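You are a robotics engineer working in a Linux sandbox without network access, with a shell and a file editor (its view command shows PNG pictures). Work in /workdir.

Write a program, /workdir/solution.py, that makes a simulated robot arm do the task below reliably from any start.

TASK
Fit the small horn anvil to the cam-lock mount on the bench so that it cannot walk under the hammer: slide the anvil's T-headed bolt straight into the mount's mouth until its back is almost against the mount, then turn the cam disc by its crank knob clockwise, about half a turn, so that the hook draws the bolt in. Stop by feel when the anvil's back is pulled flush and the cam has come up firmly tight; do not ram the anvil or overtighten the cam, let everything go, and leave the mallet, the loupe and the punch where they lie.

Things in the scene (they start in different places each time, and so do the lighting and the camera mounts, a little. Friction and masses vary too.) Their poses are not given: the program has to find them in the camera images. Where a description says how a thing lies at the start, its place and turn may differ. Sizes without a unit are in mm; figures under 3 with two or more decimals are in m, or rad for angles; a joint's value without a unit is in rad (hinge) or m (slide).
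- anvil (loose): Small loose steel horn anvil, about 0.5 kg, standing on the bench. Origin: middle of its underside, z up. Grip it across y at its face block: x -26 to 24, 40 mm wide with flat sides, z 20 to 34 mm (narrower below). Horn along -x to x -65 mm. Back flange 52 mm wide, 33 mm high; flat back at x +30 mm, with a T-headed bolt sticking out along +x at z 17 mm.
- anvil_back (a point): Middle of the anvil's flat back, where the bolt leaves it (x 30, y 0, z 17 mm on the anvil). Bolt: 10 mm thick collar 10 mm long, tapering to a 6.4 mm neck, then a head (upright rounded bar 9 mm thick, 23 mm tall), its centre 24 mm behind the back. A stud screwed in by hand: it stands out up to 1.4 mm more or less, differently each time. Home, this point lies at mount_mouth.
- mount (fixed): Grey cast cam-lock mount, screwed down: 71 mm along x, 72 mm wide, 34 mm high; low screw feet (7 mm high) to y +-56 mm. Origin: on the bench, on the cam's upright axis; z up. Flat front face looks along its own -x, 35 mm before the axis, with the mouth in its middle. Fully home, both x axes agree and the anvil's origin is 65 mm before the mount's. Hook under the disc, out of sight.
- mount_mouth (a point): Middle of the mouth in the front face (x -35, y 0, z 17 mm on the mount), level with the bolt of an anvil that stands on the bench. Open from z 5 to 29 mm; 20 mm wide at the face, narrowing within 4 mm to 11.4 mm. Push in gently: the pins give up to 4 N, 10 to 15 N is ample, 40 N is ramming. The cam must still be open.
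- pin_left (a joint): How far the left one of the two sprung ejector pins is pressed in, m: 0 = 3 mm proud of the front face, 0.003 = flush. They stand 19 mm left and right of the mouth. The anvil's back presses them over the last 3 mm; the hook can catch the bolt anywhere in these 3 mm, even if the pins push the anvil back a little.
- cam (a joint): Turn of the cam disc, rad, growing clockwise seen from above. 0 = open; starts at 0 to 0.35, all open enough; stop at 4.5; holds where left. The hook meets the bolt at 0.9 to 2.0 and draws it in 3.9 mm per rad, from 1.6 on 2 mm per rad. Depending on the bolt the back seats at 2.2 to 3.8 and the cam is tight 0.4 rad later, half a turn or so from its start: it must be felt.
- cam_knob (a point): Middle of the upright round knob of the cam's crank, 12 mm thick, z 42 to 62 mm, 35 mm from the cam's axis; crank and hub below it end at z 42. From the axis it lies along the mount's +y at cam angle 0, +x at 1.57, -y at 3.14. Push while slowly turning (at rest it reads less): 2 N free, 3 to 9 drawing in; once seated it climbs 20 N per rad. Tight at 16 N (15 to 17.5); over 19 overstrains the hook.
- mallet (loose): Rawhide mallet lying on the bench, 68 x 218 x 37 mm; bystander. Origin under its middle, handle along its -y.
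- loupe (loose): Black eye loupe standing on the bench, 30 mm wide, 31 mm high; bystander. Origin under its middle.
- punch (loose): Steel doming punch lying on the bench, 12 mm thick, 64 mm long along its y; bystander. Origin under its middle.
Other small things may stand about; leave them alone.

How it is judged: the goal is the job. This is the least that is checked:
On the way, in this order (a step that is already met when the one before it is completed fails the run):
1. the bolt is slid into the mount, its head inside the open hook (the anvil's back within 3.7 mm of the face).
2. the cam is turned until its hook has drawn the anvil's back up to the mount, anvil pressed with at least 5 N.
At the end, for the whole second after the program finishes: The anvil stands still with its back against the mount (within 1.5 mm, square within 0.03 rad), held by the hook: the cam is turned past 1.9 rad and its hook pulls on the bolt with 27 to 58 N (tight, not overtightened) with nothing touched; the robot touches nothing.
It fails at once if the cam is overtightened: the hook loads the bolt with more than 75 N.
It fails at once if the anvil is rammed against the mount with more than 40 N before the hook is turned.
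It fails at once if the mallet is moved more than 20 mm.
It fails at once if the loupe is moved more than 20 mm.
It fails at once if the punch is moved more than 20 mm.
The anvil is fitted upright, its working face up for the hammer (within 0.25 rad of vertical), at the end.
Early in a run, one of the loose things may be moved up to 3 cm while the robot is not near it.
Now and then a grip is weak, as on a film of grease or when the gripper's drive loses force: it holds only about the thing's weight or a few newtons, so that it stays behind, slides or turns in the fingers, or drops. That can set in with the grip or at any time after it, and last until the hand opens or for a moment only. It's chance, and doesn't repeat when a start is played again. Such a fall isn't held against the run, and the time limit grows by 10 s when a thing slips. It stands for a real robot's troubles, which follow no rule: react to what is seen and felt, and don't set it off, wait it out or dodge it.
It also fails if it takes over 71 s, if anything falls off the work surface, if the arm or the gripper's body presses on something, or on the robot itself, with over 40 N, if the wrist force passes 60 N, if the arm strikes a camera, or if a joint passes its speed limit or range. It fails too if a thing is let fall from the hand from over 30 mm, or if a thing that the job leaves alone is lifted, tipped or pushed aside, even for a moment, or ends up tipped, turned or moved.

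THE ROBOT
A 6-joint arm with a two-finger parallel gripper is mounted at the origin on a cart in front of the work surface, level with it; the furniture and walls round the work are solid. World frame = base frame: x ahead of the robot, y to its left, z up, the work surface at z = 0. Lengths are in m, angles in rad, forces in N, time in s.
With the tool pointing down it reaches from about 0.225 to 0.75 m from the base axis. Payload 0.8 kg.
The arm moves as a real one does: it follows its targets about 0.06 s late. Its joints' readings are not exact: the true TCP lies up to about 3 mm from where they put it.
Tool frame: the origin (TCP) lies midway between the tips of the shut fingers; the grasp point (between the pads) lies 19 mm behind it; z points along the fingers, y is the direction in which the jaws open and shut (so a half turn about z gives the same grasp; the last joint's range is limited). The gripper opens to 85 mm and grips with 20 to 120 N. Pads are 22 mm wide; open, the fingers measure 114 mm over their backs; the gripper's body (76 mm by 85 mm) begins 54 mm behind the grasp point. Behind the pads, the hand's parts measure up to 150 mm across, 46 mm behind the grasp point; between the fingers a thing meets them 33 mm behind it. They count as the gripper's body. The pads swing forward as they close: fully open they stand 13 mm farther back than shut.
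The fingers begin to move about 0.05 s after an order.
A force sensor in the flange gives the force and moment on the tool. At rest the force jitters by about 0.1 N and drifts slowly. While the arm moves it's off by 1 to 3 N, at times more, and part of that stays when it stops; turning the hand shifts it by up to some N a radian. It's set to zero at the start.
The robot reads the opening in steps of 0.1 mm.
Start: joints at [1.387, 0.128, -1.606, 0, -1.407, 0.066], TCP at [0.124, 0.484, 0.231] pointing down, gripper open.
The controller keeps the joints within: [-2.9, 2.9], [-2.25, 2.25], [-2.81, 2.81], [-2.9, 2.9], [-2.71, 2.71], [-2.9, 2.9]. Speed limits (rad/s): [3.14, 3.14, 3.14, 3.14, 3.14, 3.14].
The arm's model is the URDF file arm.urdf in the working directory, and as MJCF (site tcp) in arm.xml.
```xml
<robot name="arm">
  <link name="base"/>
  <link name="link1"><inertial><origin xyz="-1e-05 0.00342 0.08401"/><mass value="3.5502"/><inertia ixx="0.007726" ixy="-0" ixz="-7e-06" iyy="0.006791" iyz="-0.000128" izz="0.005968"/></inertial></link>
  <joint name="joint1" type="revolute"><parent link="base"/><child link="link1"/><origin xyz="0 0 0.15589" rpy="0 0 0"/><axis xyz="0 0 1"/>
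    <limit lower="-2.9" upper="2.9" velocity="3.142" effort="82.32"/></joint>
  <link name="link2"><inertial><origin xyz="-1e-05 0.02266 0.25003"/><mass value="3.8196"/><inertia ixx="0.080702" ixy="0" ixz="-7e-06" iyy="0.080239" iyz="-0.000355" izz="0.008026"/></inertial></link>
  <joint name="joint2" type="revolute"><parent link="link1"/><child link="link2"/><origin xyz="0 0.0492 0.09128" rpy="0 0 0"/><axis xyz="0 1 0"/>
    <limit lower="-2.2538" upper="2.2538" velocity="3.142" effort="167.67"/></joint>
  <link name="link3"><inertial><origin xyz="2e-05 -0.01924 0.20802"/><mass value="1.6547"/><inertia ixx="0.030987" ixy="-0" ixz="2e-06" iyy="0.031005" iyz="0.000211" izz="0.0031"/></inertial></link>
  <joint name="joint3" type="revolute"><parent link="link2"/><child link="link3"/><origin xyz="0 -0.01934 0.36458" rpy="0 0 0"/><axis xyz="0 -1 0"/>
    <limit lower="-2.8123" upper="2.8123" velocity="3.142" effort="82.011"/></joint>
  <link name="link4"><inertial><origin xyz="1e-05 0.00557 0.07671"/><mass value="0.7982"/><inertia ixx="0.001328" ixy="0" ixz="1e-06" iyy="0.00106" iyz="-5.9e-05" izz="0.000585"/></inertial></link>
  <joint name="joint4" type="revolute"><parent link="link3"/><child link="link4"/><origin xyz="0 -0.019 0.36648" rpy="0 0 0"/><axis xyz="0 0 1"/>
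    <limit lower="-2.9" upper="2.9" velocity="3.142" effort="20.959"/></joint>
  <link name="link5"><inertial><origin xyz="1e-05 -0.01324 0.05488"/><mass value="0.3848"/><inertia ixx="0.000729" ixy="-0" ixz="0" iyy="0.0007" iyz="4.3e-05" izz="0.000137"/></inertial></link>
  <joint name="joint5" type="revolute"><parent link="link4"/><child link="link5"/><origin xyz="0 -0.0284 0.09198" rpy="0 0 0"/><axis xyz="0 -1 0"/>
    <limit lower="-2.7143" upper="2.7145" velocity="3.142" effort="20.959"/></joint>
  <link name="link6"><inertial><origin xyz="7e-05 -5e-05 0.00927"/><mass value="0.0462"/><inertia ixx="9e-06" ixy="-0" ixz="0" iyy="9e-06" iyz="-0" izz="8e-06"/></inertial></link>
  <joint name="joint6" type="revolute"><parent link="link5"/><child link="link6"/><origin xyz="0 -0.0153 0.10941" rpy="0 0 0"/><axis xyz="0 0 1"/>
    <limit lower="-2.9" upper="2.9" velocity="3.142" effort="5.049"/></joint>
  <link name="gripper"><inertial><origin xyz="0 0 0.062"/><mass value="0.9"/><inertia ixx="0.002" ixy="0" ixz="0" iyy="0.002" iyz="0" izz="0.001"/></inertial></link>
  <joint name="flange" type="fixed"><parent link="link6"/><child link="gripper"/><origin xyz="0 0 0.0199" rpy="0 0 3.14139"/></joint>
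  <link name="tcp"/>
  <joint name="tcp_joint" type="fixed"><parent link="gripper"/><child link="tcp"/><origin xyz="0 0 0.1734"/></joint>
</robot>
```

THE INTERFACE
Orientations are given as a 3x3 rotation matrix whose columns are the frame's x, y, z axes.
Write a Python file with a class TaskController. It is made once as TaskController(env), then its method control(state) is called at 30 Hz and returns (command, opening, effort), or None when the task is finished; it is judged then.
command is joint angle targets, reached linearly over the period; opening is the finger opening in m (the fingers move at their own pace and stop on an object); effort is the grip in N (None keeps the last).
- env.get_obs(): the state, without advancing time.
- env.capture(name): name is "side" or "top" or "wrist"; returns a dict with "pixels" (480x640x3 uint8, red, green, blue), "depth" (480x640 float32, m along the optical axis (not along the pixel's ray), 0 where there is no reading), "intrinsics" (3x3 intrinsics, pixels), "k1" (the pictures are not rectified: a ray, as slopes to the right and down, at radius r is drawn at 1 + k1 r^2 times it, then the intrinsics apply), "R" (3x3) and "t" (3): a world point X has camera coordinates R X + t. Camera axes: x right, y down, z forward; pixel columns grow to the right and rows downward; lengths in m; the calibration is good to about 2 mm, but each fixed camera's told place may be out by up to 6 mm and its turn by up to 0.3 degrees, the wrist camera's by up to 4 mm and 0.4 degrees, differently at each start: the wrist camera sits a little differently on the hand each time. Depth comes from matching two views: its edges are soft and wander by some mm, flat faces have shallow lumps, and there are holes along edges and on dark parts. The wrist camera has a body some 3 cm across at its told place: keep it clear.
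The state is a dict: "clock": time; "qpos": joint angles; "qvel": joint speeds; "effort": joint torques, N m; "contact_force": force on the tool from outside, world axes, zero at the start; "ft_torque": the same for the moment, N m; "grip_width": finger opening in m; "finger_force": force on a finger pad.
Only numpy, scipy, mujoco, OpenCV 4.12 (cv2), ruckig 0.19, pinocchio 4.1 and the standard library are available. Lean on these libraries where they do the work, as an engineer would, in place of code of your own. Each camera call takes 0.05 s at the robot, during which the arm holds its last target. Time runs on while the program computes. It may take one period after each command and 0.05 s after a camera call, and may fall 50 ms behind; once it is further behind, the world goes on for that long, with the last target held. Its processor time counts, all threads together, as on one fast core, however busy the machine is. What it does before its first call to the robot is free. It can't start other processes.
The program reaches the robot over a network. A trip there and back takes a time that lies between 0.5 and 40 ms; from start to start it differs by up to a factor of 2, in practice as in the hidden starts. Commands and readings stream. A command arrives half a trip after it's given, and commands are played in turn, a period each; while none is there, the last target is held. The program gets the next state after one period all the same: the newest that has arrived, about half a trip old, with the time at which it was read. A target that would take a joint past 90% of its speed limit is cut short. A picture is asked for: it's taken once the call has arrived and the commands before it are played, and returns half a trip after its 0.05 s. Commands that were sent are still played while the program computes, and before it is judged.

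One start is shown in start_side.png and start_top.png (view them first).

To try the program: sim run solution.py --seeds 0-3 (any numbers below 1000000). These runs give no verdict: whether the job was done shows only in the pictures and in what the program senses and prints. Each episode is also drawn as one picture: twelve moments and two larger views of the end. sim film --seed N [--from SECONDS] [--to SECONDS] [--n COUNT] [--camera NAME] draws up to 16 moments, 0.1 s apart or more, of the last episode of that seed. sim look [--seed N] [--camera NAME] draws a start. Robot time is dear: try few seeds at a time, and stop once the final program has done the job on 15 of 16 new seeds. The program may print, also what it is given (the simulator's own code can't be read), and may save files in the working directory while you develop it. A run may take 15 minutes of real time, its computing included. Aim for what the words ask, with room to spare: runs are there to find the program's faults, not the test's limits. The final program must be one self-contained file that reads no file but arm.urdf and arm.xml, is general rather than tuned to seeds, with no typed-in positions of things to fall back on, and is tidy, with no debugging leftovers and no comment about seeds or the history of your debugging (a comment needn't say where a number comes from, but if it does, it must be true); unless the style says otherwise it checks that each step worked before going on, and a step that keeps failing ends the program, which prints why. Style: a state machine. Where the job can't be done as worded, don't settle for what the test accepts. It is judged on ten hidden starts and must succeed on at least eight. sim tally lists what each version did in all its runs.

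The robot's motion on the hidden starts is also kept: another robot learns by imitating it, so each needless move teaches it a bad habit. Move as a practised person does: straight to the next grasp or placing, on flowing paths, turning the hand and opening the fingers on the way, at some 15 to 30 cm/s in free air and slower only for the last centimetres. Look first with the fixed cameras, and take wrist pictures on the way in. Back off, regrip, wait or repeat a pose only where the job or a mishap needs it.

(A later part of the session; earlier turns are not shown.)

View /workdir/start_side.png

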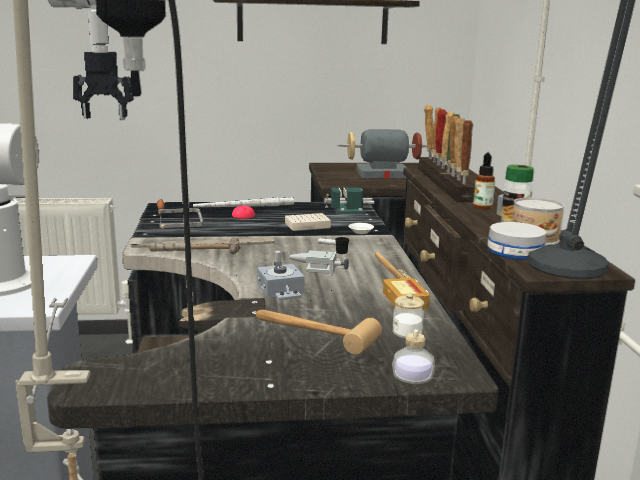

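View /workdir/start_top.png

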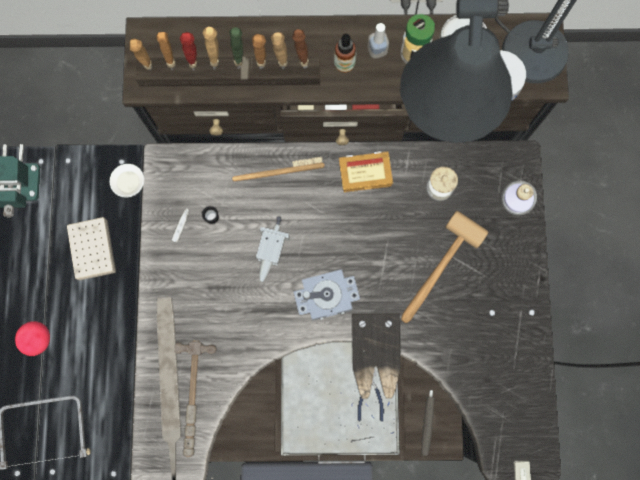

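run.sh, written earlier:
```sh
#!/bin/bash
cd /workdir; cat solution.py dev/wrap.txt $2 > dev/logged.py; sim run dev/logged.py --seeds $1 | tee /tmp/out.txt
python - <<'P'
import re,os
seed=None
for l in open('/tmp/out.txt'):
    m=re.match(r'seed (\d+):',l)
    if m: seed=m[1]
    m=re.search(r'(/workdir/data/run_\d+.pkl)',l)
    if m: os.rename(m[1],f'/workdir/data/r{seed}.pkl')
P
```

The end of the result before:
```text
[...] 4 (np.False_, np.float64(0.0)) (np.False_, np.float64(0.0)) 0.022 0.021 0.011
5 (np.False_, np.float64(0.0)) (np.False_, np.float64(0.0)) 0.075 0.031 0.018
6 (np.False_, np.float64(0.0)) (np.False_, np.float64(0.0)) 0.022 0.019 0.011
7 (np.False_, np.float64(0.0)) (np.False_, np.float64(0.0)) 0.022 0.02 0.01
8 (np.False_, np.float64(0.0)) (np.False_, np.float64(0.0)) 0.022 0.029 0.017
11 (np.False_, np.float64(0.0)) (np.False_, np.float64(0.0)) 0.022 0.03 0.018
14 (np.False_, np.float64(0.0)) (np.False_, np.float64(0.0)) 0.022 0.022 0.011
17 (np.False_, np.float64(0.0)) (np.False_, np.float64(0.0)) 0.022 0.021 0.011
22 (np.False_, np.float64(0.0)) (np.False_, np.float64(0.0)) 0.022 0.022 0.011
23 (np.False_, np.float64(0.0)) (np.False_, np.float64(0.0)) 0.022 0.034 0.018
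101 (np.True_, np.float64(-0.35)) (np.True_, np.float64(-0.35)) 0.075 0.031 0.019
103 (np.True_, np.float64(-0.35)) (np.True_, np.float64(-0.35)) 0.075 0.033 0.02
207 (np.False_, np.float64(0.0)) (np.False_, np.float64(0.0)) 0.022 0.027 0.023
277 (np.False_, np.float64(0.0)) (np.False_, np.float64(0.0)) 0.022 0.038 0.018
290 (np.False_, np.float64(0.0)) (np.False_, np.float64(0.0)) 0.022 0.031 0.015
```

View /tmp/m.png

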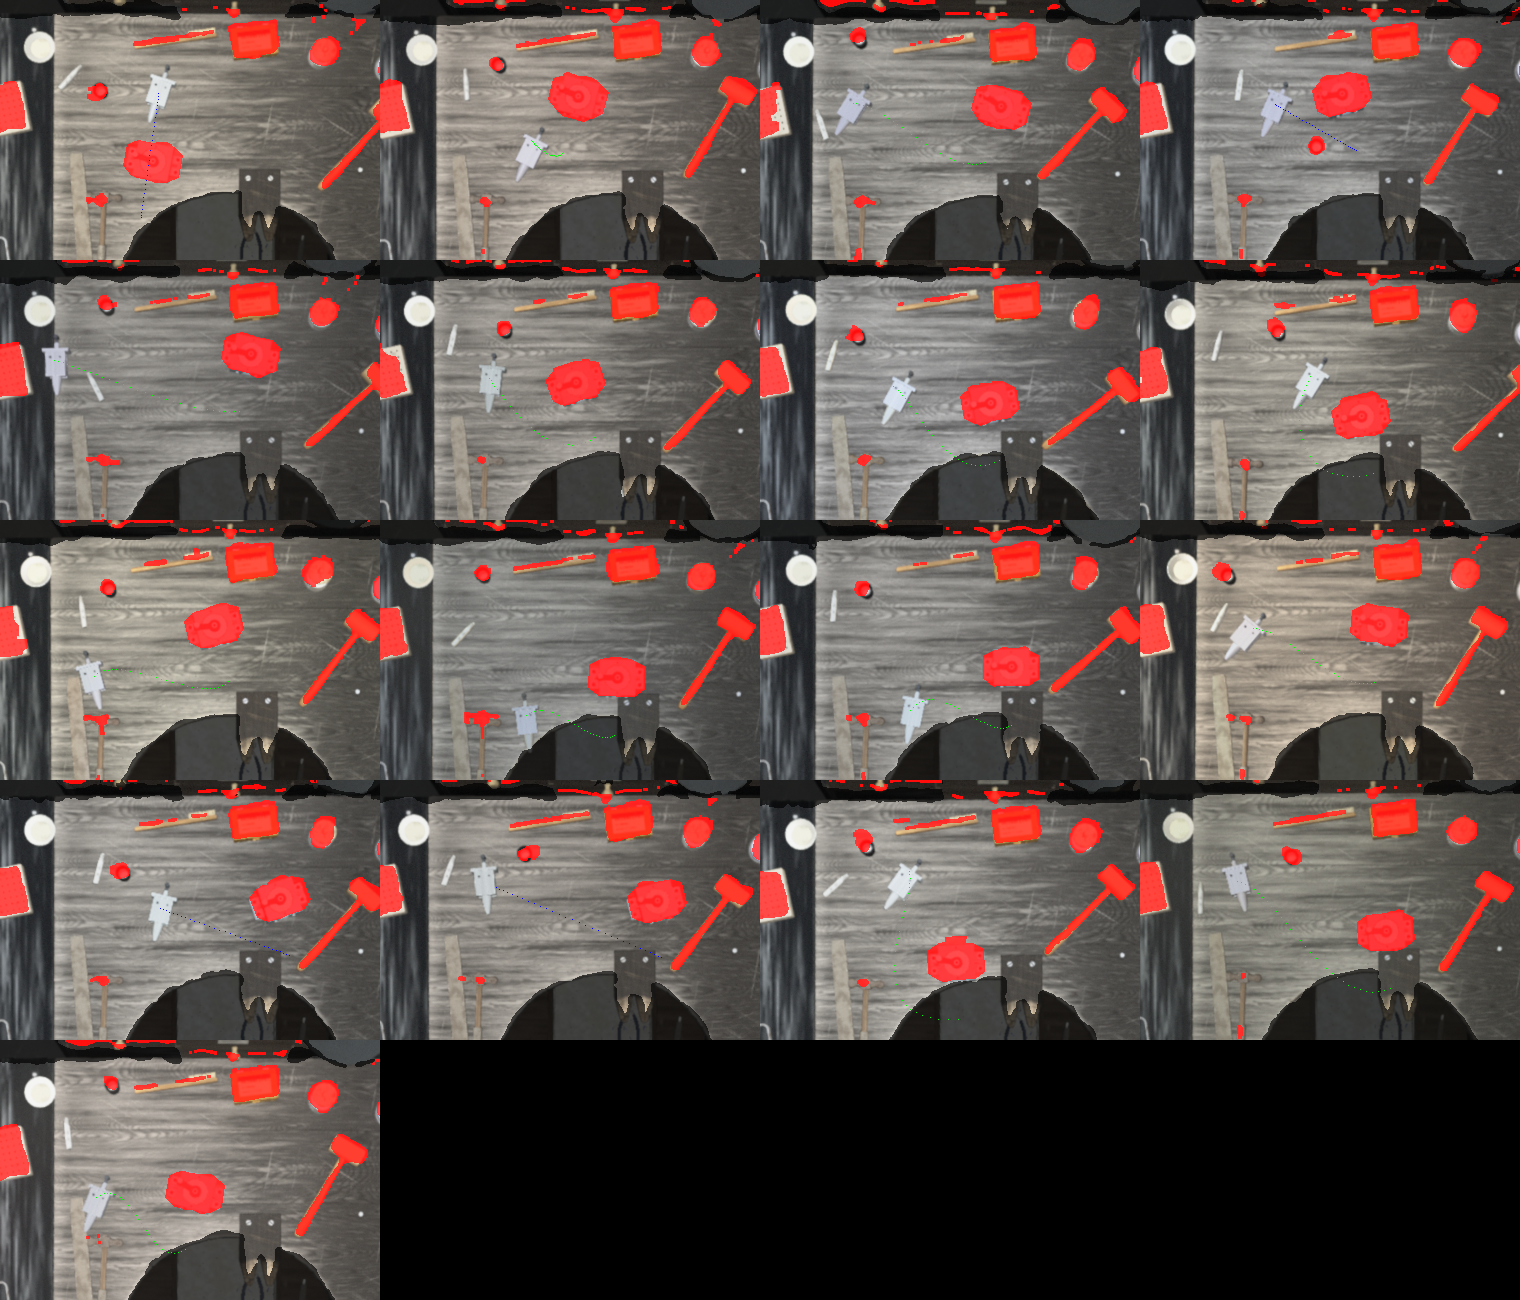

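```bash
cd /workdir && cat solution.py
```

```bash
cd /workdir && cat dev/run.sh; cat dev/wrap.txt; sim tally; ls dev
```

```text
"""Fit the horn anvil to the cam-lock mount and tighten the cam by feel.

A pose is (x, y, z, yaw): everything stands upright and the hand always points down, with its x axis
(the side that carries the wrist camera) at that yaw. Units are m, rad, N and s.
"""
from collections import Counter, deque
from enum import Enum, auto

import cv2
import mujoco
import numpy as np
import ruckig
from numpy.lib.stride_tricks import sliding_window_view
from scipy.interpolate import BPoly, make_interp_spline
from scipy.spatial.transform import Rotation

cv2.setNumThreads(1)

DT = 1 / 30

# Geometry of the parts.
TOP = 0.034              # height of the anvil's face and of the mount
FACE_X = -0.035          # the mount's front face, in the mount's frame
HOME_X = -0.065          # the seated anvil's origin, in the mount's frame
HEAD_X = 0.054           # the centre of the bolt's head, in the anvil's frame
BOLT_TIP = 0.060         # reach of the longest bolt from the anvil's origin
CRANK = 0.035            # distance of the knob from the cam's axis
KNOB_TOP = 0.062
KNOB_RADIUS = 0.006
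HOOK_START = 0.8         # cam angle before which the hook never meets the bolt
EARLIEST_TIGHT = 2.3     # a cam that is hard to turn before this has jammed
CAM_END = 4.4            # just short of the cam's stop
SENSOR_LEVER = 0.187     # from the point the moment is read about to the pads
WRIST_RANGE = 2.8        # usable range of the last joint

# Handling.
GRASP = np.array([0.002, 0.0, 0.014, 0.0])  # the hand in the anvil's frame, over its centre of mass
HIGH_GRASP = GRASP + [0, 0, 0.008, 0]       # keeps the fingertips above a handle that lies beside the lane
GRIP = 80.0
OPEN_FOR_ANVIL = 0.060
OPEN_FOR_KNOB = 0.034
CAGE = 0.017             # finger opening that leaves the knob loose between the pads
LOOK_Z = 0.085           # hand height for the picture before a grasp
CLEAR_Z = 0.078          # hand height that clears the knob
KNOB_Z = 0.049           # hand height while cranking
LOW_LIFT = 0.022         # carrying height that clears the punch
MID_LIFT = 0.048         # ... the loupe
HIGH_LIFT = 0.075        # ... the knob
STANDOFF_GAP = 0.050     # how far short of home the carry ends
ENTRY_GAP = 0.033        # ... the anvil is set down and the slide begins
SQUARE_GAP = 0.007       # ... the anvil must be square, as its collar enters the mouth
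SWING_PER_GAP = 27.0     # rad per m: how far the mouth lets the anvil swing about the bolt's head before that
LOOK_AHEAD = 0.18        # wrist pictures are taken this long before a stroke ends
MAX_RETRIES = 4

# Forces.
PUSH_FORCE = 10.0        # on the anvil, once its back is against the mount
BUMP_FORCE = 18.0        # a force this large in free air is a collision
# The loaded cam sticks and slips, so the push on its knob counts by its peaks. It is tight at TIGHT_FORCE.
# A cam with little friction would be overstrained by then, so it is also tight once it pushes back with
# FIRM_FORCE and has turned TIGHT_TURN since the push rose SEATED_RISE above the drag of drawing in.
DRAW_FORCE = 4.2         # a push above this shows that the hook has met the bolt
SEATED_RISE = 4.0
FIRM_FORCE = 12.0
TIGHT_FORCE = 15.0
TIGHT_TURN = 0.35


class Failure(Exception):
    """The job cannot be finished; the message says why."""


# ---------------------------------------------------------------- poses

def wrap(angle, period=2 * np.pi):
    return (angle + period / 2) % period - period / 2


def turn(yaw):
    c, s = np.cos(yaw), np.sin(yaw)
    return np.array([[c, -s, 0.0], [s, c, 0.0], [0.0, 0.0, 1.0]])


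def place(frame, points):
    """World coordinates of points given in a frame."""
    return np.asarray(points) @ turn(frame[3]).T + frame[:3]


def compose(frame, local):
    return np.r_[place(frame, local[:3]), frame[3] + local[3]]


def relative(frame, pose):
    """A pose as seen from a frame."""
    return np.r_[(pose[:3] - frame[:3]) @ turn(frame[3]), wrap(pose[3] - frame[3])]


def raised(pose, z):
    return np.array([pose[0], pose[1], z, pose[3]])


def allowed_swing(gap):
    return SWING_PER_GAP * max(gap - SQUARE_GAP, 0.0)


def in_lane(mount, gap, swing, z=0.0):
    """The anvil `gap` short of home with the bolt's head on the mount's axis, swung about that head."""
    swing = np.clip(swing, -allowed_swing(gap), allowed_swing(gap))
    return compose(compose(mount, [HOME_X + HEAD_X - gap, 0, z, swing]), [-HEAD_X, 0, 0, 0])


def grid(xs, ys, z):
    return np.stack(np.meshgrid(xs, ys, [z], indexing="ij"), -1)[:, :, 0]


def mirrored(corners):
    """A polygon on the bench from the half of it that lies at +y."""
    return np.array([(x, y, 0) for x, y in corners] + [(x, -y, 0) for x, y in corners[::-1]])


# ---------------------------------------------------------------- perception

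class Shape:
    """What the cameras see of a part from above: its edges and its flat top. Built from mm."""

    def __init__(self, lines, faces, rough_lines):
        """Lines are sharp edges; rough lines only help to recognise the part; faces are (x0, x1, y0, y1)."""
        self.edges, self.normals = self._sample(lines)
        rough, rough_normals = self._sample(rough_lines)
        self.outline = np.vstack([self.edges, rough])[::2]
        self.outline_normals = np.vstack([self.normals, rough_normals])[::2]
        self.face = np.vstack([grid(np.arange(x0, x1 + 1, 2), np.arange(y0, y1 + 1, 2), 1000 * TOP).reshape(-1, 3)
                               for x0, x1, y0, y1 in faces]) / 1000

    @staticmethod
    def _sample(lines):
        """Points and outward normals of anticlockwise lines (x0, y0, x1, y1, z) and their mirror images in y."""
        points, normals = [], []
        for x0, y0, x1, y1, z in lines:
            length = np.hypot(x1 - x0, y1 - y0)
            line = np.linspace([x0, y0, z], [x1, y1, z], int(length / 2) + 1) / 1000
            normal = np.tile([(y1 - y0) / length, (x0 - x1) / length, 0], (len(line), 1))
            points += [line, line * [1, -1, 1]]
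            normals += [normal, normal * [1, -1, 1]]
        return np.vstack(points), np.vstack(normals)


ANVIL = Shape(lines=[(21, 20, -24, 20, 34), (-26, 18.5, -26, 11, 34), (30, 7, 30, 24, 33),
                     (28.5, 26, 25.5, 26, 33), (24, 24.5, 24, 22, 33)],
              faces=[(-21, 19, -15, 15)],
              rough_lines=[(-30, 9, -45, 7.5, 27), (-47, 7, -62, 3, 27)])
MOUNT = Shape(lines=[(34, 36, -33, 36, 34), (-35, 34, -35, 1, 34), (36, 1, 36, 34, 34)],
              faces=[(-31, -27, -31, 31), (28, 32, -31, 31), (-25, 26, -32, -28), (-25, -15, 28, 32)],
              rough_lines=[(25, 1, 25, 5, 34), (20, 15.5, 15.5, 20, 34), (-15.5, 20, -20, 15.5, 34),
                           (-25, 5, -25, 1, 34)])
FRONT_OF_BASE = grid(np.arange(0.008, 0.028, 0.002), np.arange(-0.018, 0.019, 0.002), 0)


class Picture:
    """A calibrated colour and depth picture that is sampled at world points."""

    def __init__(self, shot):
        self.pixels, self.depth = shot["pixels"], shot["depth"]
        self.intrinsics, self.k1 = shot["intrinsics"], shot["k1"]
        self.R = shot["R"]
        self.eye = -self.R.T @ shot["t"]
        self.bench = np.zeros(3)  # apparent bench plane: height = bench @ (x, y, 1)

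    def sample(self, points):
        """Colour and surface height (NaN if unknown) seen along the rays through a 2-D array of points."""
        local = (points - self.eye) @ self.R.T
        slopes = local[..., :2] / local[..., 2:]
        radius2 = slopes[..., :1] ** 2 + slopes[..., 1:] ** 2
        pixel = slopes * (1 + self.k1 * radius2) * np.diag(self.intrinsics)[:2] + self.intrinsics[:2, 2]
        pixel = np.where(radius2 < 2, pixel, -9).astype(np.float32)
        colour = cv2.remap(self.pixels, pixel, None, cv2.INTER_LINEAR, borderMode=cv2.BORDER_REPLICATE)
        depth = cv2.remap(self.depth, pixel, None, cv2.INTER_NEAREST)
        height = self.eye[2] + (points[..., 2] - self.eye[2]) * depth / local[..., 2]
        height -= points[..., :2] @ self.bench[:2] + self.bench[2]
        return colour.astype(np.float32), np.where(depth > 0, height, np.nan).astype(np.float32)

    def at_height(self, points, z):
        """Where the rays through the points cross the height z."""
        return self.eye + (points - self.eye) * ((z - self.eye[2]) / (points[..., 2] - self.eye[2]))[..., None]

    def level(self, points):
        """Fit the bench among the points, so that heights count from it."""
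        height = self.sample(points)[1].ravel()
        terms = np.c_[points[..., :2].reshape(-1, 2), np.ones(height.size)]
        plane = np.zeros(3)
        for tolerance in (0.025, 0.012, 0.007, 0.006):
            near = np.abs(height - terms @ plane) < tolerance
            plane = np.linalg.lstsq(terms[near], height[near], rcond=None)[0]
        self.bench = self.bench + plane


def smooth(image, sigma):
    """Gaussian blur that fills small NaN holes."""
    weight = cv2.GaussianBlur(np.isfinite(image).astype(np.float32), (0, 0), sigma)
    total = cv2.GaussianBlur(np.nan_to_num(image), (0, 0), sigma)
    return np.where(weight > 0.05, total / np.maximum(weight, 0.05), np.nan).astype(np.float32)


def gradient(image):
    return cv2.Sobel(image, cv2.CV_32F, 0, 1) / 8, cv2.Sobel(image, cv2.CV_32F, 1, 0) / 8


def match(picture, shape, guess, reach, swing):
    """Search within `reach` and `swing` of a guess for the pose whose outline lies on colour edges and on
    steps in height. Returns the pose and a score from 0 to 2."""
    cell, directions = 0.0015, 16
    shifts = int(reach / cell)
    extent = 48  # cells from a part's origin that cover its outline
    half = shifts + extent
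    steps = np.arange(-half, half + 1) * cell
    top = guess[2] + TOP
    colour, height = picture.sample(grid(guess[0] + steps, guess[1] + steps, top))
    height = smooth(height, 0.8)
    visible = cv2.erode((height < top + 0.02).astype(np.uint8), np.ones((3, 3), np.uint8))
    colour_x, colour_y = gradient(cv2.GaussianBlur(colour, (0, 0), 0.6))
    step_x, step_y = gradient(np.clip((np.nan_to_num(height) - top + 0.028) / 0.022, 0, 1).astype(np.float32))
    evidence = []
    for angle in np.arange(directions) * 2 * np.pi / directions:
        c, s = np.float32(np.cos(angle)), np.float32(np.sin(angle))
        contrast = cv2.transform(np.abs(c * colour_x + s * colour_y), np.ones((1, 3)) / 3)
        evidence.append(visible * (np.minimum(contrast / 16, 1) + np.clip(-(c * step_x + s * step_y) / 0.25, -1, 1)))
    windows = sliding_window_view(np.array(evidence), (2 * shifts + 1,) * 2, axis=(1, 2))

    best_score, best = -np.inf, guess
    for yaw in guess[3] + np.linspace(-swing, swing, 2 * int(swing / 0.04) + 1):
        points = picture.at_height(place(np.r_[guess[:3], yaw], shape.outline), top)
        rows, columns = np.clip(np.rint((points[:, :2] - guess[:2]) / cell).astype(int) + extent, 0, 2 * extent).T
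        facing = yaw + np.arctan2(shape.outline_normals[:, 1], shape.outline_normals[:, 0])
        scores = windows[np.rint(facing / (2 * np.pi) * directions).astype(int) % directions, rows, columns].mean(0)
        if scores.max() > best_score:
            shift = np.array(np.unravel_index(scores.argmax(), scores.shape)) - shifts
            best_score, best = scores.max(), np.r_[guess[:2] + shift * cell, guess[2], yaw]
    return best, best_score


def fit_top(picture, shape, pose):
    """The pose moved along the line of sight onto the part's top as seen in depth, and that top's slope."""
    points = place(pose, shape.face)
    height = picture.sample(points[None])[1][0]
    near = np.abs(height - points[:, 2]) < 0.02
    terms = np.c_[shape.face[:, :2], np.ones(len(points))]
    for tolerance in (0.004, 0.0015):
        if near.sum() < 40:
            return None, None
        plane = np.linalg.lstsq(terms[near], height[near], rcond=None)[0]
        near = np.abs(height - terms @ plane) < tolerance
    if near.sum() < 40:
        return None, None
    centre = points[near].mean(0)
    return pose + np.r_[picture.at_height(centre, height[near].mean()) - centre, 0], plane[:2]


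def fit_edges(picture, shape, pose, span):
    """Fit the pose to the colour edges within `span` of the shape's; None if too few of them agree."""
    offsets = np.arange(-span, span, 0.00015)
    points = place(pose, shape.edges)
    normals = shape.normals @ turn(pose[3]).T
    colour, height = picture.sample(points[:, None] + offsets[:, None] * normals[:, None])
    contrast = np.linalg.norm(np.gradient(cv2.GaussianBlur(colour, (9, 1), 1.5), axis=1), axis=2)
    # The top's own edge is the innermost strong one: beyond it lie those of the side faces.
    peaks = (contrast >= cv2.dilate(contrast, np.ones((1, 5), np.uint8))) & \
            (contrast > np.maximum(0.4 * contrast.max(1, keepdims=True), 1.5))
    peaks[:, [0, -1]] = False
    found = peaks.any(1) & (np.abs(height[:, 0] - points[:, 2]) < 0.006) & np.isfinite(height[:, -1])
    error = offsets[peaks.argmax(1)]
    terms = np.c_[normals[:, :2], np.cross(points - pose[:3], normals)[:, 2]]
    damping = np.diag([0.01, 0.01, 1e-6])
    step = np.zeros(3)
    for scale in (0.002, 0.001, 0.0005, 0.0003, 0.0003):
        weighted = terms.T * found / (1 + ((error - terms @ step) / scale) ** 2) ** 2
        step = np.linalg.solve(weighted @ terms + damping, weighted @ error)
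    if (found & (np.abs(error - terms @ step) < 0.0008)).sum() < 25:
        return None
    return pose + [step[0], step[1], 0, step[2]]


def locate(picture, shape, guess, reach, swing):
    """Accurate pose of a part in a wrist picture and the slope of its top; (None, None) if it is not there."""
    pose, score = match(picture, shape, guess, reach, swing)
    if score < 0.35:
        return None, None
    for span in (0.004, 0.002):
        pose, slope = fit_top(picture, shape, pose)
        pose = None if pose is None else fit_edges(picture, shape, pose, span)
        if pose is None:
            return None, None
    return pose, slope


def locate_knob(picture, guess):
    """Centre of the knob's top near a guess, or None."""
    steps = np.arange(-0.018, 0.018, 0.0004)
    points = grid(guess[0] + steps, guess[1] + steps, guess[2])
    height = smooth(picture.sample(points)[1], 1.0)
    count, labels, stats, _ = cv2.connectedComponentsWithStats((np.abs(height - guess[2]) < 0.005).astype(np.uint8))
    fill = stats[:, cv2.CC_STAT_AREA] * 0.0004 ** 2 / (np.pi * KNOB_RADIUS ** 2)
    discs = [labels == i for i in range(1, count) if 0.5 < fill[i] < 1.6 and stats[i, 2:4].max() < 42]
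    tops = [picture.at_height(points[disc].mean(0), np.median(height[disc])) for disc in discs]
    return min(tops, key=lambda top: np.linalg.norm(top - guess), default=None)


def crank_direction(picture, mount):
    """World direction of the dark crank across the bright cam disc."""
    angles = np.linspace(0, 2 * np.pi, 72, endpoint=False)
    spokes = np.c_[np.cos(angles), np.sin(angles), 0 * angles]
    colour, _ = picture.sample(mount[:3] + [0, 0, 0.038] + np.linspace(0.015, 0.022, 5)[:, None, None] * spokes)
< truncated lines 312-745 >
...o far for the wrist")
        self.bench.erase(self.anvil)
        self.grasp = HIGH_GRASP if self.bench.plan_entry(self.mount)[0] else GRASP
        self.motion.to(raised(compose(self.anvil, self.grasp), LOOK_Z), 0.3)
        return State.APPROACH

    def _approach(self):
        """Entered with the hand on its way to a view of the anvil."""
        if not (yield from self._move(LOOK_AHEAD)):
            return self._retry("bumped into something", State.REGRIP)
        picture, hand = self._look()
        anvil, slope = locate(picture, ANVIL, raised(self.anvil, 0), 0.048, 0.7)
        if anvil is None:
            anvil, slope = locate(picture, ANVIL, raised(self.anvil, 0), 0.09, np.pi)
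        if anvil is None or np.linalg.norm(slope) > 0.25:
            yield from self._rise(self.motion.goal[2] + 0.04)
            return self._retry("no upright anvil in the wrist picture", State.APPROACH)
        self.anvil = np.r_[anvil[:2], 0, wrap(anvil[3])]
        self.bench.update(picture, hand)
        grasp = compose(self.anvil, self.grasp)
        off = relative(grasp, self.motion.goal)
        if abs(off[0]) > 0.015 or abs(off[1]) > 0.007 or abs(off[3]) > 0.15:
            # Too far off for a straight way down: get over the anvil before the fingertips reach its face.
            yield from self._rise(TOP + 0.012)
            over = raised(grasp, min(self.motion.goal[2], TOP + 0.03))
            yield from self._move(0.35, self.motion.to(over, 0.2))
        self.motion.to(grasp, 0.15)
        if not (yield from self._move(0.03)):
            return self._retry("the fingers landed on something", State.REGRIP)
        return State.GRASP

    def _grasp(self):
        self.unloaded = self._wrench(4)
        self.hold = self.grasp
        self.opening = 0.0
        yield
        self.bench.update(Picture(self.env.capture("top")))
        self.bench.erase(self.anvil)
        if not (yield from self._wait(lambda: self._gripping() and not self._bumped(), 1.0)):
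            return self._retry("no firm grip on the anvil", State.REGRIP)
        in_mount = relative(self.mount, self.anvil)
        bolt_in_mouth = FACE_X - BOLT_TIP < in_mount[0] < FACE_X and abs(in_mount[1]) < 0.012
        if bolt_in_mouth and self.hanging is not None:
            return State.INSERT
        return State.CARRY

    def _carry(self):
        self.crowded, self.swing = self.bench.plan_entry(self.mount)
        standoff = raised(in_lane(self.mount, STANDOFF_GAP, self.swing), 0)
        self.path, self.lift = self.bench.plan_carry(self.anvil, standoff, self.mount, self.crowded)
        stroke = self.motion.to(self.motion.goal + [0, 0, self.lift, 0], 0.2)
        held = yield from self._move(0.25, stroke, self._slipping)
        if held:
            stroke = self.motion.along(np.array([compose(pose, self.grasp) for pose in self.path]), 0.25)
            held = yield from self._move(0.25, stroke, self._slipping)
        if held:
            self.motion.to(raised(self.motion.goal, self._standoff_z()), 0.2)
            held = yield from self._move(LOOK_AHEAD, abort=self._slipping)
        if not held:
            return self._retry("the grip gave way, or the anvil bumped", State.PUT_DOWN)
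        return State.LINE_UP

    def _line_up(self):
        """One picture shows both the held anvil and the mount, so the camera's own errors cancel."""
        picture, hand = self._look()
        anvil, slope = locate(picture, ANVIL, self._held_anvil(hand), 0.02, 0.2)
        if anvil is None:
            return self._retry("the anvil has shifted in the fingers", State.PUT_DOWN)
        self.anvil, self.hold = anvil, relative(anvil, hand)
        if np.abs(slope).max() > 0.035 or self.hold[2] > self.grasp[2] + 0.009:
            return self._retry("the anvil has slipped in the fingers", State.PUT_DOWN)
        mount, _ = locate(picture, MOUNT, self.mount, 0.025, 0.2)
        if mount is None:
            yield from self._back_off([0, 0, 0.02], 0.15, 0.0)
            return self._retry("the mount is not in the wrist picture", State.LINE_UP)
        self.mount = mount
        self.hanging = self._wrench(12)
        # The mount may stand so near the bench's edge that the slide begins in the air.
        under = place(in_lane(mount, ENTRY_GAP, self.swing), FRONT_OF_BASE)
        on_bench = np.mean(np.abs(picture.sample(under)[1] - mount[2]) < 0.003) > 0.1
        entry = compose(in_lane(mount, ENTRY_GAP, self.swing, 0.0015 if on_bench else 0.0005), self.hold)
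        held = True
        if self.crowded:
            stroke = self.motion.to(entry + [0, 0, 0.035, 0], 0.12)
            held = yield from self._move(0.25, stroke, self._slipping)
        if held:
            self.motion.to(entry, 0.12)
            held = yield from self._move(0.1, abort=self._slipping)
        if not held:
            return self._retry("the grip gave way, or the anvil bumped", State.PUT_DOWN)
        landed = on_bench and (yield from self._touch_down(0.008, 0.004, self.hanging[2]))
        if not landed:
            yield from self._back_off([0, 0, mount[2] + 0.0005 + self.hold[2] - self.motion.goal[2]], 0.05, 0.0)
        self.bench_load = 3.5 if landed else 0.0
        return State.INSERT

    def _insert(self):
        """Slide along the mount's axis, squaring up in time and yielding to the bench and the mouth."""
        axes = turn(self.mount[3])
        speed = 0.0
        while True:
            self.anvil = self._held_anvil(self._hand())
            gap = HOME_X + HEAD_X - relative(self.mount, compose(self.anvil, [HEAD_X, 0, 0, 0]))[0]
            force = self._force(self.hanging, self.mount[3])
            if -force[0] > PUSH_FORCE:
                break
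            # Slipping fingers slide along the block until they push on its flange, hence the extra travel.
            if gap < -0.018 or not self._between_fingers():
                return self._retry("the anvil did not come along", State.REGRIP)
            head = compose(self._held_anvil(self.motion.goal), [HEAD_X, 0, 0, 0])
            head_x, _, _, swing = relative(self.mount, head)
            allowed = allowed_swing(HOME_X + HEAD_X - head_x)
            squaring = np.clip(np.clip(swing, -allowed, allowed) - swing, -0.7 * DT, 0.7 * DT)
            squared = compose(head + [0, 0, 0, squaring], relative(head, self.motion.goal))
            speed = min(speed + 0.2 * DT, np.clip(5 * gap, 0.012, 0.02 if abs(swing) > 0.03 else 0.035))
            sideways = 0.0006 * (force[1] - np.clip(force[1], -1.0, 1.0))
            upward = 0.0004 * np.clip(force[2] - self.bench_load, -2, 10)
            self.motion.shift(squared - self.motion.goal + np.r_[axes @ [speed, sideways, upward] * DT, 0])
            yield
        self.motion.stop()
        spring = (self.motion.goal - self._hand())[:3] @ axes[:, 0]
        if gap > 0.003:
            way_out = [compose(in_lane(self.mount, out, self.swing), self.hold)
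                       for out in np.linspace(gap - spring, max(ENTRY_GAP, gap + 0.002), 6)]
            stroke = self.motion.along(np.array(way_out), 0.04)
            yield from self._wait(lambda: stroke.time_left < 0.1, 3.0)
            yield from self._back_off([0, 0, self._standoff_z() - self.motion.goal[2]], 0.15, 0.0)
            again = self.tries[State.INSERT] > 0
            return self._retry(f"the bolt stuck {1000 * gap:.0f} mm short", State.PUT_DOWN if again else State.LINE_UP)
        # Take the push off, so that the arm does not spring forward when the fingers open.
        yield from self._back_off(axes @ [-spring, 0, 0], 0.03, 0.05)
        return State.RELEASE

    def _release(self):
        yield from self._open(OPEN_FOR_ANVIL)
        picture, hand = self._look()
        anvil, _ = locate(picture, ANVIL, compose(self.mount, [HOME_X, 0, 0, 0]), 0.03, 0.2)
        mount, _ = locate(picture, MOUNT, self.mount, 0.006, 0.04)
        knob = locate_knob(picture, place(self.mount, [0.006, CRANK, KNOB_TOP]))
        if anvil is None or mount is None or knob is None:
            yield from self._back_off([0, 0, 0.025], 0.15, 0.0)
            return self._retry("the anvil, the mount or the open crank is not in the wrist picture", State.RELEASE)
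        self.anvil, self.mount = anvil, mount
        off = relative(mount, anvil) - [HOME_X, 0, 0, 0]
        if off[0] < -0.0038 or abs(off[1]) > 0.003 or abs(off[3]) > 0.08:
            return self._retry(f"the anvil stands askew or {-1000 * off[0]:.1f} mm out", State.REGRIP)
        self.view_yaw = hand[3]
        self.cam = self.cam_open = np.arctan2(*relative(mount, np.r_[knob, 0])[:2])
        return State.TAKE_KNOB

    def _take_knob(self):
        yield from self._rise(CLEAR_Z)
        self.opening = OPEN_FOR_KNOB
        self.motion.to(self._crank_pose(self.cam, max(CLEAR_Z, self.motion.goal[2])), 0.2)
        if not (yield from self._move(LOOK_AHEAD)):
            return self._retry("bumped into something", State.TAKE_KNOB)
        picture, hand = self._look()
        knob = locate_knob(picture, self._crank_pose(self.cam, self.mount[2] + KNOB_TOP)[:3])
        if knob is None:
            yield from self._rise(self.motion.goal[2] + 0.015)
            return self._retry("the knob is not in the wrist picture", State.TAKE_KNOB)
        mount, _ = locate(picture, MOUNT, self.mount, 0.012, 0.04)
        if mount is not None and self.view_yaw is not None:
            # Two views of the mount, a quarter turn apart, show where the camera really sits on the hand.
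            before, now = turn(self.view_yaw)[:2, :2], turn(hand[3])[:2, :2]
            error = np.linalg.solve(before - now, (mount - self.mount)[:2])
            self.camera_error[:2] += error
            self.mount[:2] += before @ error
            knob[:2] += now @ error
        self.view_yaw = None
        self.cam += wrap(np.arctan2(*relative(self.mount, np.r_[knob, 0])[:2]) - self.cam)
        self.motion.to(self._crank_pose(self.cam), 0.12)
        if not (yield from self._move(0.1)):
            return self._retry("the fingers landed on the knob", State.TAKE_KNOB)
        self.opening = CAGE
        self.unloaded = self._wrench(6)
        if not (yield from self._wait(lambda: self.obs["grip_width"] < CAGE + 0.006, 1.0)):
            return self._retry("the fingers do not close round the knob", State.TAKE_KNOB)
        return State.TIGHTEN

    def _tighten(self):
        """Crank, slowing as the push grows. The push counts only where the hook can have met the bolt."""
        rate = peak = 0.0
        angle, seated, drag = self.cam, np.inf, []
        while peak < (FIRM_FORCE if angle > seated + TIGHT_TURN else TIGHT_FORCE) and angle < CAM_END:
            if self.obs["grip_width"] > CAGE + 0.008:
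                self.cam = angle
                yield from self._open(OPEN_FOR_KNOB)
                return self._retry("the fingers gave way", State.TAKE_KNOB)
            wanted = 1.5 if peak < DRAW_FORCE else 0.8 if peak < 8.0 else 0.45  # free, drawing in, coming up tight
            rate += np.clip(wanted - rate, -4 * DT, 4 * DT)
            angle, push = yield from self._crank(rate)
            peak = max(peak, push) if angle > HOOK_START else push
            if push > DRAW_FORCE and angle > HOOK_START:
                drag.append(push)
                if push > np.percentile(drag, 30) + SEATED_RISE:
                    seated = min(seated, angle)
        if peak < FIRM_FORCE:
            return self._retry("the cam turned to its end without coming up tight", State.OPEN_CAM)
        if angle < EARLIEST_TIGHT:
            return self._retry(f"the cam jammed at {angle:.2f} rad", State.OPEN_CAM)
        print(f"cam tight at {angle:.2f} rad with {peak:.1f} N on the knob")
        return State.LEAVE

    def _leave(self):
        yield from self._open(OPEN_FOR_KNOB)
        self.opening = OPEN_FOR_ANVIL  # wider, as the unloaded arm springs on towards the knob
        yield from self._back_off([0, 0, 0.05], 0.2, 0.0)
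        picture, _ = self._look()
        anvil, _ = locate(picture, ANVIL, compose(self.mount, [HOME_X, 0, 0, 0]), 0.008, 0.08)
        mount, _ = locate(picture, MOUNT, self.mount, 0.005, 0.04)
        if anvil is None or mount is None:
            print("done: tight by feel; the fingers hide the joint from the camera")
            return State.DONE
        off = relative(mount, anvil) - [HOME_X, 0, 0, 0]
        if off[0] < -0.0025 or abs(off[3]) > 0.06:
            raise Failure(f"the cam is tight but the anvil is {-1000 * off[0]:.1f} mm out, {off[3]:.2f} rad askew")
        print(f"done: gap {-1000 * off[0]:.1f} mm, {off[3]:.3f} rad off square")
        return State.DONE

    def _put_down(self):
        """If the anvil still hangs in the fingers, stand it at the nearest safe place along the carry."""
        def dropped():
            return not self._between_fingers()

        if self.motion.strokes:
            yield from self._brake()
        if dropped() or self._wrench(3)[2] - self.unloaded[2] > -2.0:
            return State.REGRIP
        here = self._held_anvil(self.motion.goal)
        if not self.bench.can_stand(here):
            now = np.linalg.norm(self.path[:, :2] - here[:2], axis=1).argmin()
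            safe = [0] + [i for i, pose in enumerate(self.path) if self.bench.can_stand(pose)]
            spot = min(safe, key=lambda i: abs(i - now))
            way = [here, *self.path[np.linspace(now, spot, abs(spot - now) + 1).round().astype(int)]]
            del way[1:min(3, len(way) - 1)]
            yield from self._rise(self.grasp[2] + self.lift)
            self.motion.along(np.array([raised(compose(pose, self.hold), 0) for pose in way]), 0.15)
            yield from self._move(abort=dropped)
        if not dropped():
            self.motion.to(raised(self.motion.goal, min(self.motion.goal[2], self.grasp[2] + LOW_LIFT)), 0.15)
            yield from self._move(abort=dropped)
        if not dropped():
            yield from self._touch_down(0.02, self.motion.goal[2] - self.grasp[2] + 0.003, self.unloaded[2] - 4.0)
        self.anvil = self._held_anvil(self._hand())
        return State.REGRIP

    def _regrip(self):
        self.motion.stop()
        yield from self._open(OPEN_FOR_ANVIL)
        grasp = compose(self.anvil, self.grasp)
        if np.linalg.norm(grasp[:2] - self.motion.goal[:2]) > 0.015:
            yield from self._rise(LOOK_Z)
            self.motion.to(raised(grasp, self.motion.goal[2]), 0.2)
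        else:
            yield from self._wait(lambda: False, 0.2)  # a dropped anvil must come to rest before the picture
        return State.APPROACH

    def _open_cam(self):
        rate, angle = 0.0, self.cam
        while angle > self.cam_open + 0.1:
            rate = max(rate - 4 * DT, -np.clip(3 * (angle - self.cam_open), 0.4, 1.5))
            angle, push = yield from self._crank(rate)
            if push > 25 or self.cam < -0.6:
                raise Failure("the cam does not turn back")
        return State.REGRIP
```

```text
#!/bin/bash
cd /workdir; cat solution.py dev/wrap.txt $2 > dev/logged.py; sim run dev/logged.py --seeds $1 | tee /tmp/out.txt
python - <<'P'
import re,os
seed=None
for l in open('/tmp/out.txt'):
    m=re.match(r'seed (\d+):',l)
    if m: seed=m[1]
    m=re.search(r'(/workdir/data/run_\d+.pkl)',l)
    if m: os.rename(m[1],f'/workdir/data/r{seed}.pkl')
P

# ---- dev logging
import pickle, time as _t
_Base = TaskController
class _Env:
    def __init__(s, env, o): s.env, s.o = env, o
    def get_obs(s): return s.env.get_obs()
    def capture(s, n):
        c = s.env.capture(n); s.o.shots.append((s.o.state.name, n, s.o.obs['clock'], c)); return c
class TaskController(_Base):
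    def __init__(s, env):
        s.log=[]; s.shots=[]; s.id=_t.time_ns()%10**9; s.line=''; s.obs=None
        super().__init__(_Env(env, s))
    def _enter(s, st):
        if s.obs is not None:
            s.line+=f" {st.name}@{s.obs['clock']:.1f}"
            if st.name=='TAKE_KNOB': print('  after release', (relative(s.mount,s.anvil)*[1e3,1e3,1e3,1]).round(3).tolist(), 'cam', round(s.cam,3), 'hold', (s.hold*[1e3,1e3,1e3,1]).round(3).tolist(), 'lift', s.lift, 'crowded', s.crowded, s.swing, 'load', s.bench_load)
            if st.name=='TIGHTEN': print('  camera error', (s.camera_error*1e3).round(1))
        super()._enter(st)
    def control(s, o):
        t=_t.process_time(); r=super().control(o)
        s.log.append(dict(o, state=s.state.name, pose=s.motion.pose.copy(), cam=s.cam, cpu=_t.process_time()-t, mount=None if s.mount is None else s.mount.copy(), unl=s.unloaded, hang=s.hanging))
        if r is None:
            s.env.capture('wrist'); s.env.capture('top')
            f=f'/workdir/data/run_{s.id}.pkl'; pickle.dump((s.log,s.shots),open(f,'wb')); print(s.line); print(f)
        return r
versions 1-1: 4 runs
version 2, dev/explore.py: 2 runs, on seeds 1-2; peak wrist force 64 N, highest fall 1 mm, largest shift of a thing to be left alone 0 mm
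version 3, dev/logged.py: 1 runs, on seeds 2; peak wrist force 16 N, highest fall 0 mm, largest shift of a thing to be left alone 0 mm
version 4, dev/logged.py: 2 runs, on seeds 2-3; peak wrist force 18 N, highest fall 0 mm, largest shift of a thing to be left alone 0 mm
version 5, dev/logged.py: 2 runs, on seeds 2-3; peak wrist force 20 N, highest fall 0 mm, largest shift of a thing to be left alone 0 mm
version 6, dev/logged.py: 2 runs, on seeds 2-3; peak wrist force 38 N, highest fall 0 mm, largest shift of a thing to be left alone 0 mm
version 7, dev/logged.py: 2 runs, on seeds 2-3; peak wrist force 33 N, highest fall 0 mm, largest shift of a thing to be left alone 0 mm
version 8, dev/logged.py: 3 runs, on seeds 2-4; peak wrist force 52 N, highest fall 0 mm, largest shift of a thing to be left alone 0 mm
version 9, dev/logged.py: 4 runs, on seeds 0,5,11,14; peak wrist force 55 N, highest fall 0 mm, largest shift of a thing to be left alone 0 mm
version 10, dev/logged.py: 2 runs, on seeds 7,11; peak wrist force 19 N, highest fall 13 mm, largest shift of a thing to be left alone 0 mm
version 11, dev/logged.py: 6 runs, on seeds 6,8,11,17,22-23; peak wrist force 56 N, highest fall 0 mm, largest shift of a thing to be left alone 0 mm
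version 12, solution.py: 8 runs, on seeds 100-107; peak wrist force 18 N, highest fall 0 mm, largest shift of a thing to be left alone 2 mm
version 13, dev/logged.py: 5 runs, on seeds 101,103,207,277,290; peak wrist force 18 N, highest fall 0 mm, largest shift of a thing to be left alone 2 mm
The program as it stands hasn't run.
an.py
cal.py
cmp.py
coarse.py
common.py
cr.py
ent.py
explore.py
f1.txt
fv.py
grab.py
lane.py
logged.py
marg.py
plan.py
pull.py
pull.txt
pull2.py
pull3.py
rule.py
run.sh
side.py
surv.py
tp.py
tr.py
v1.py
wrap.txt
x1.txt
x2.txt
```

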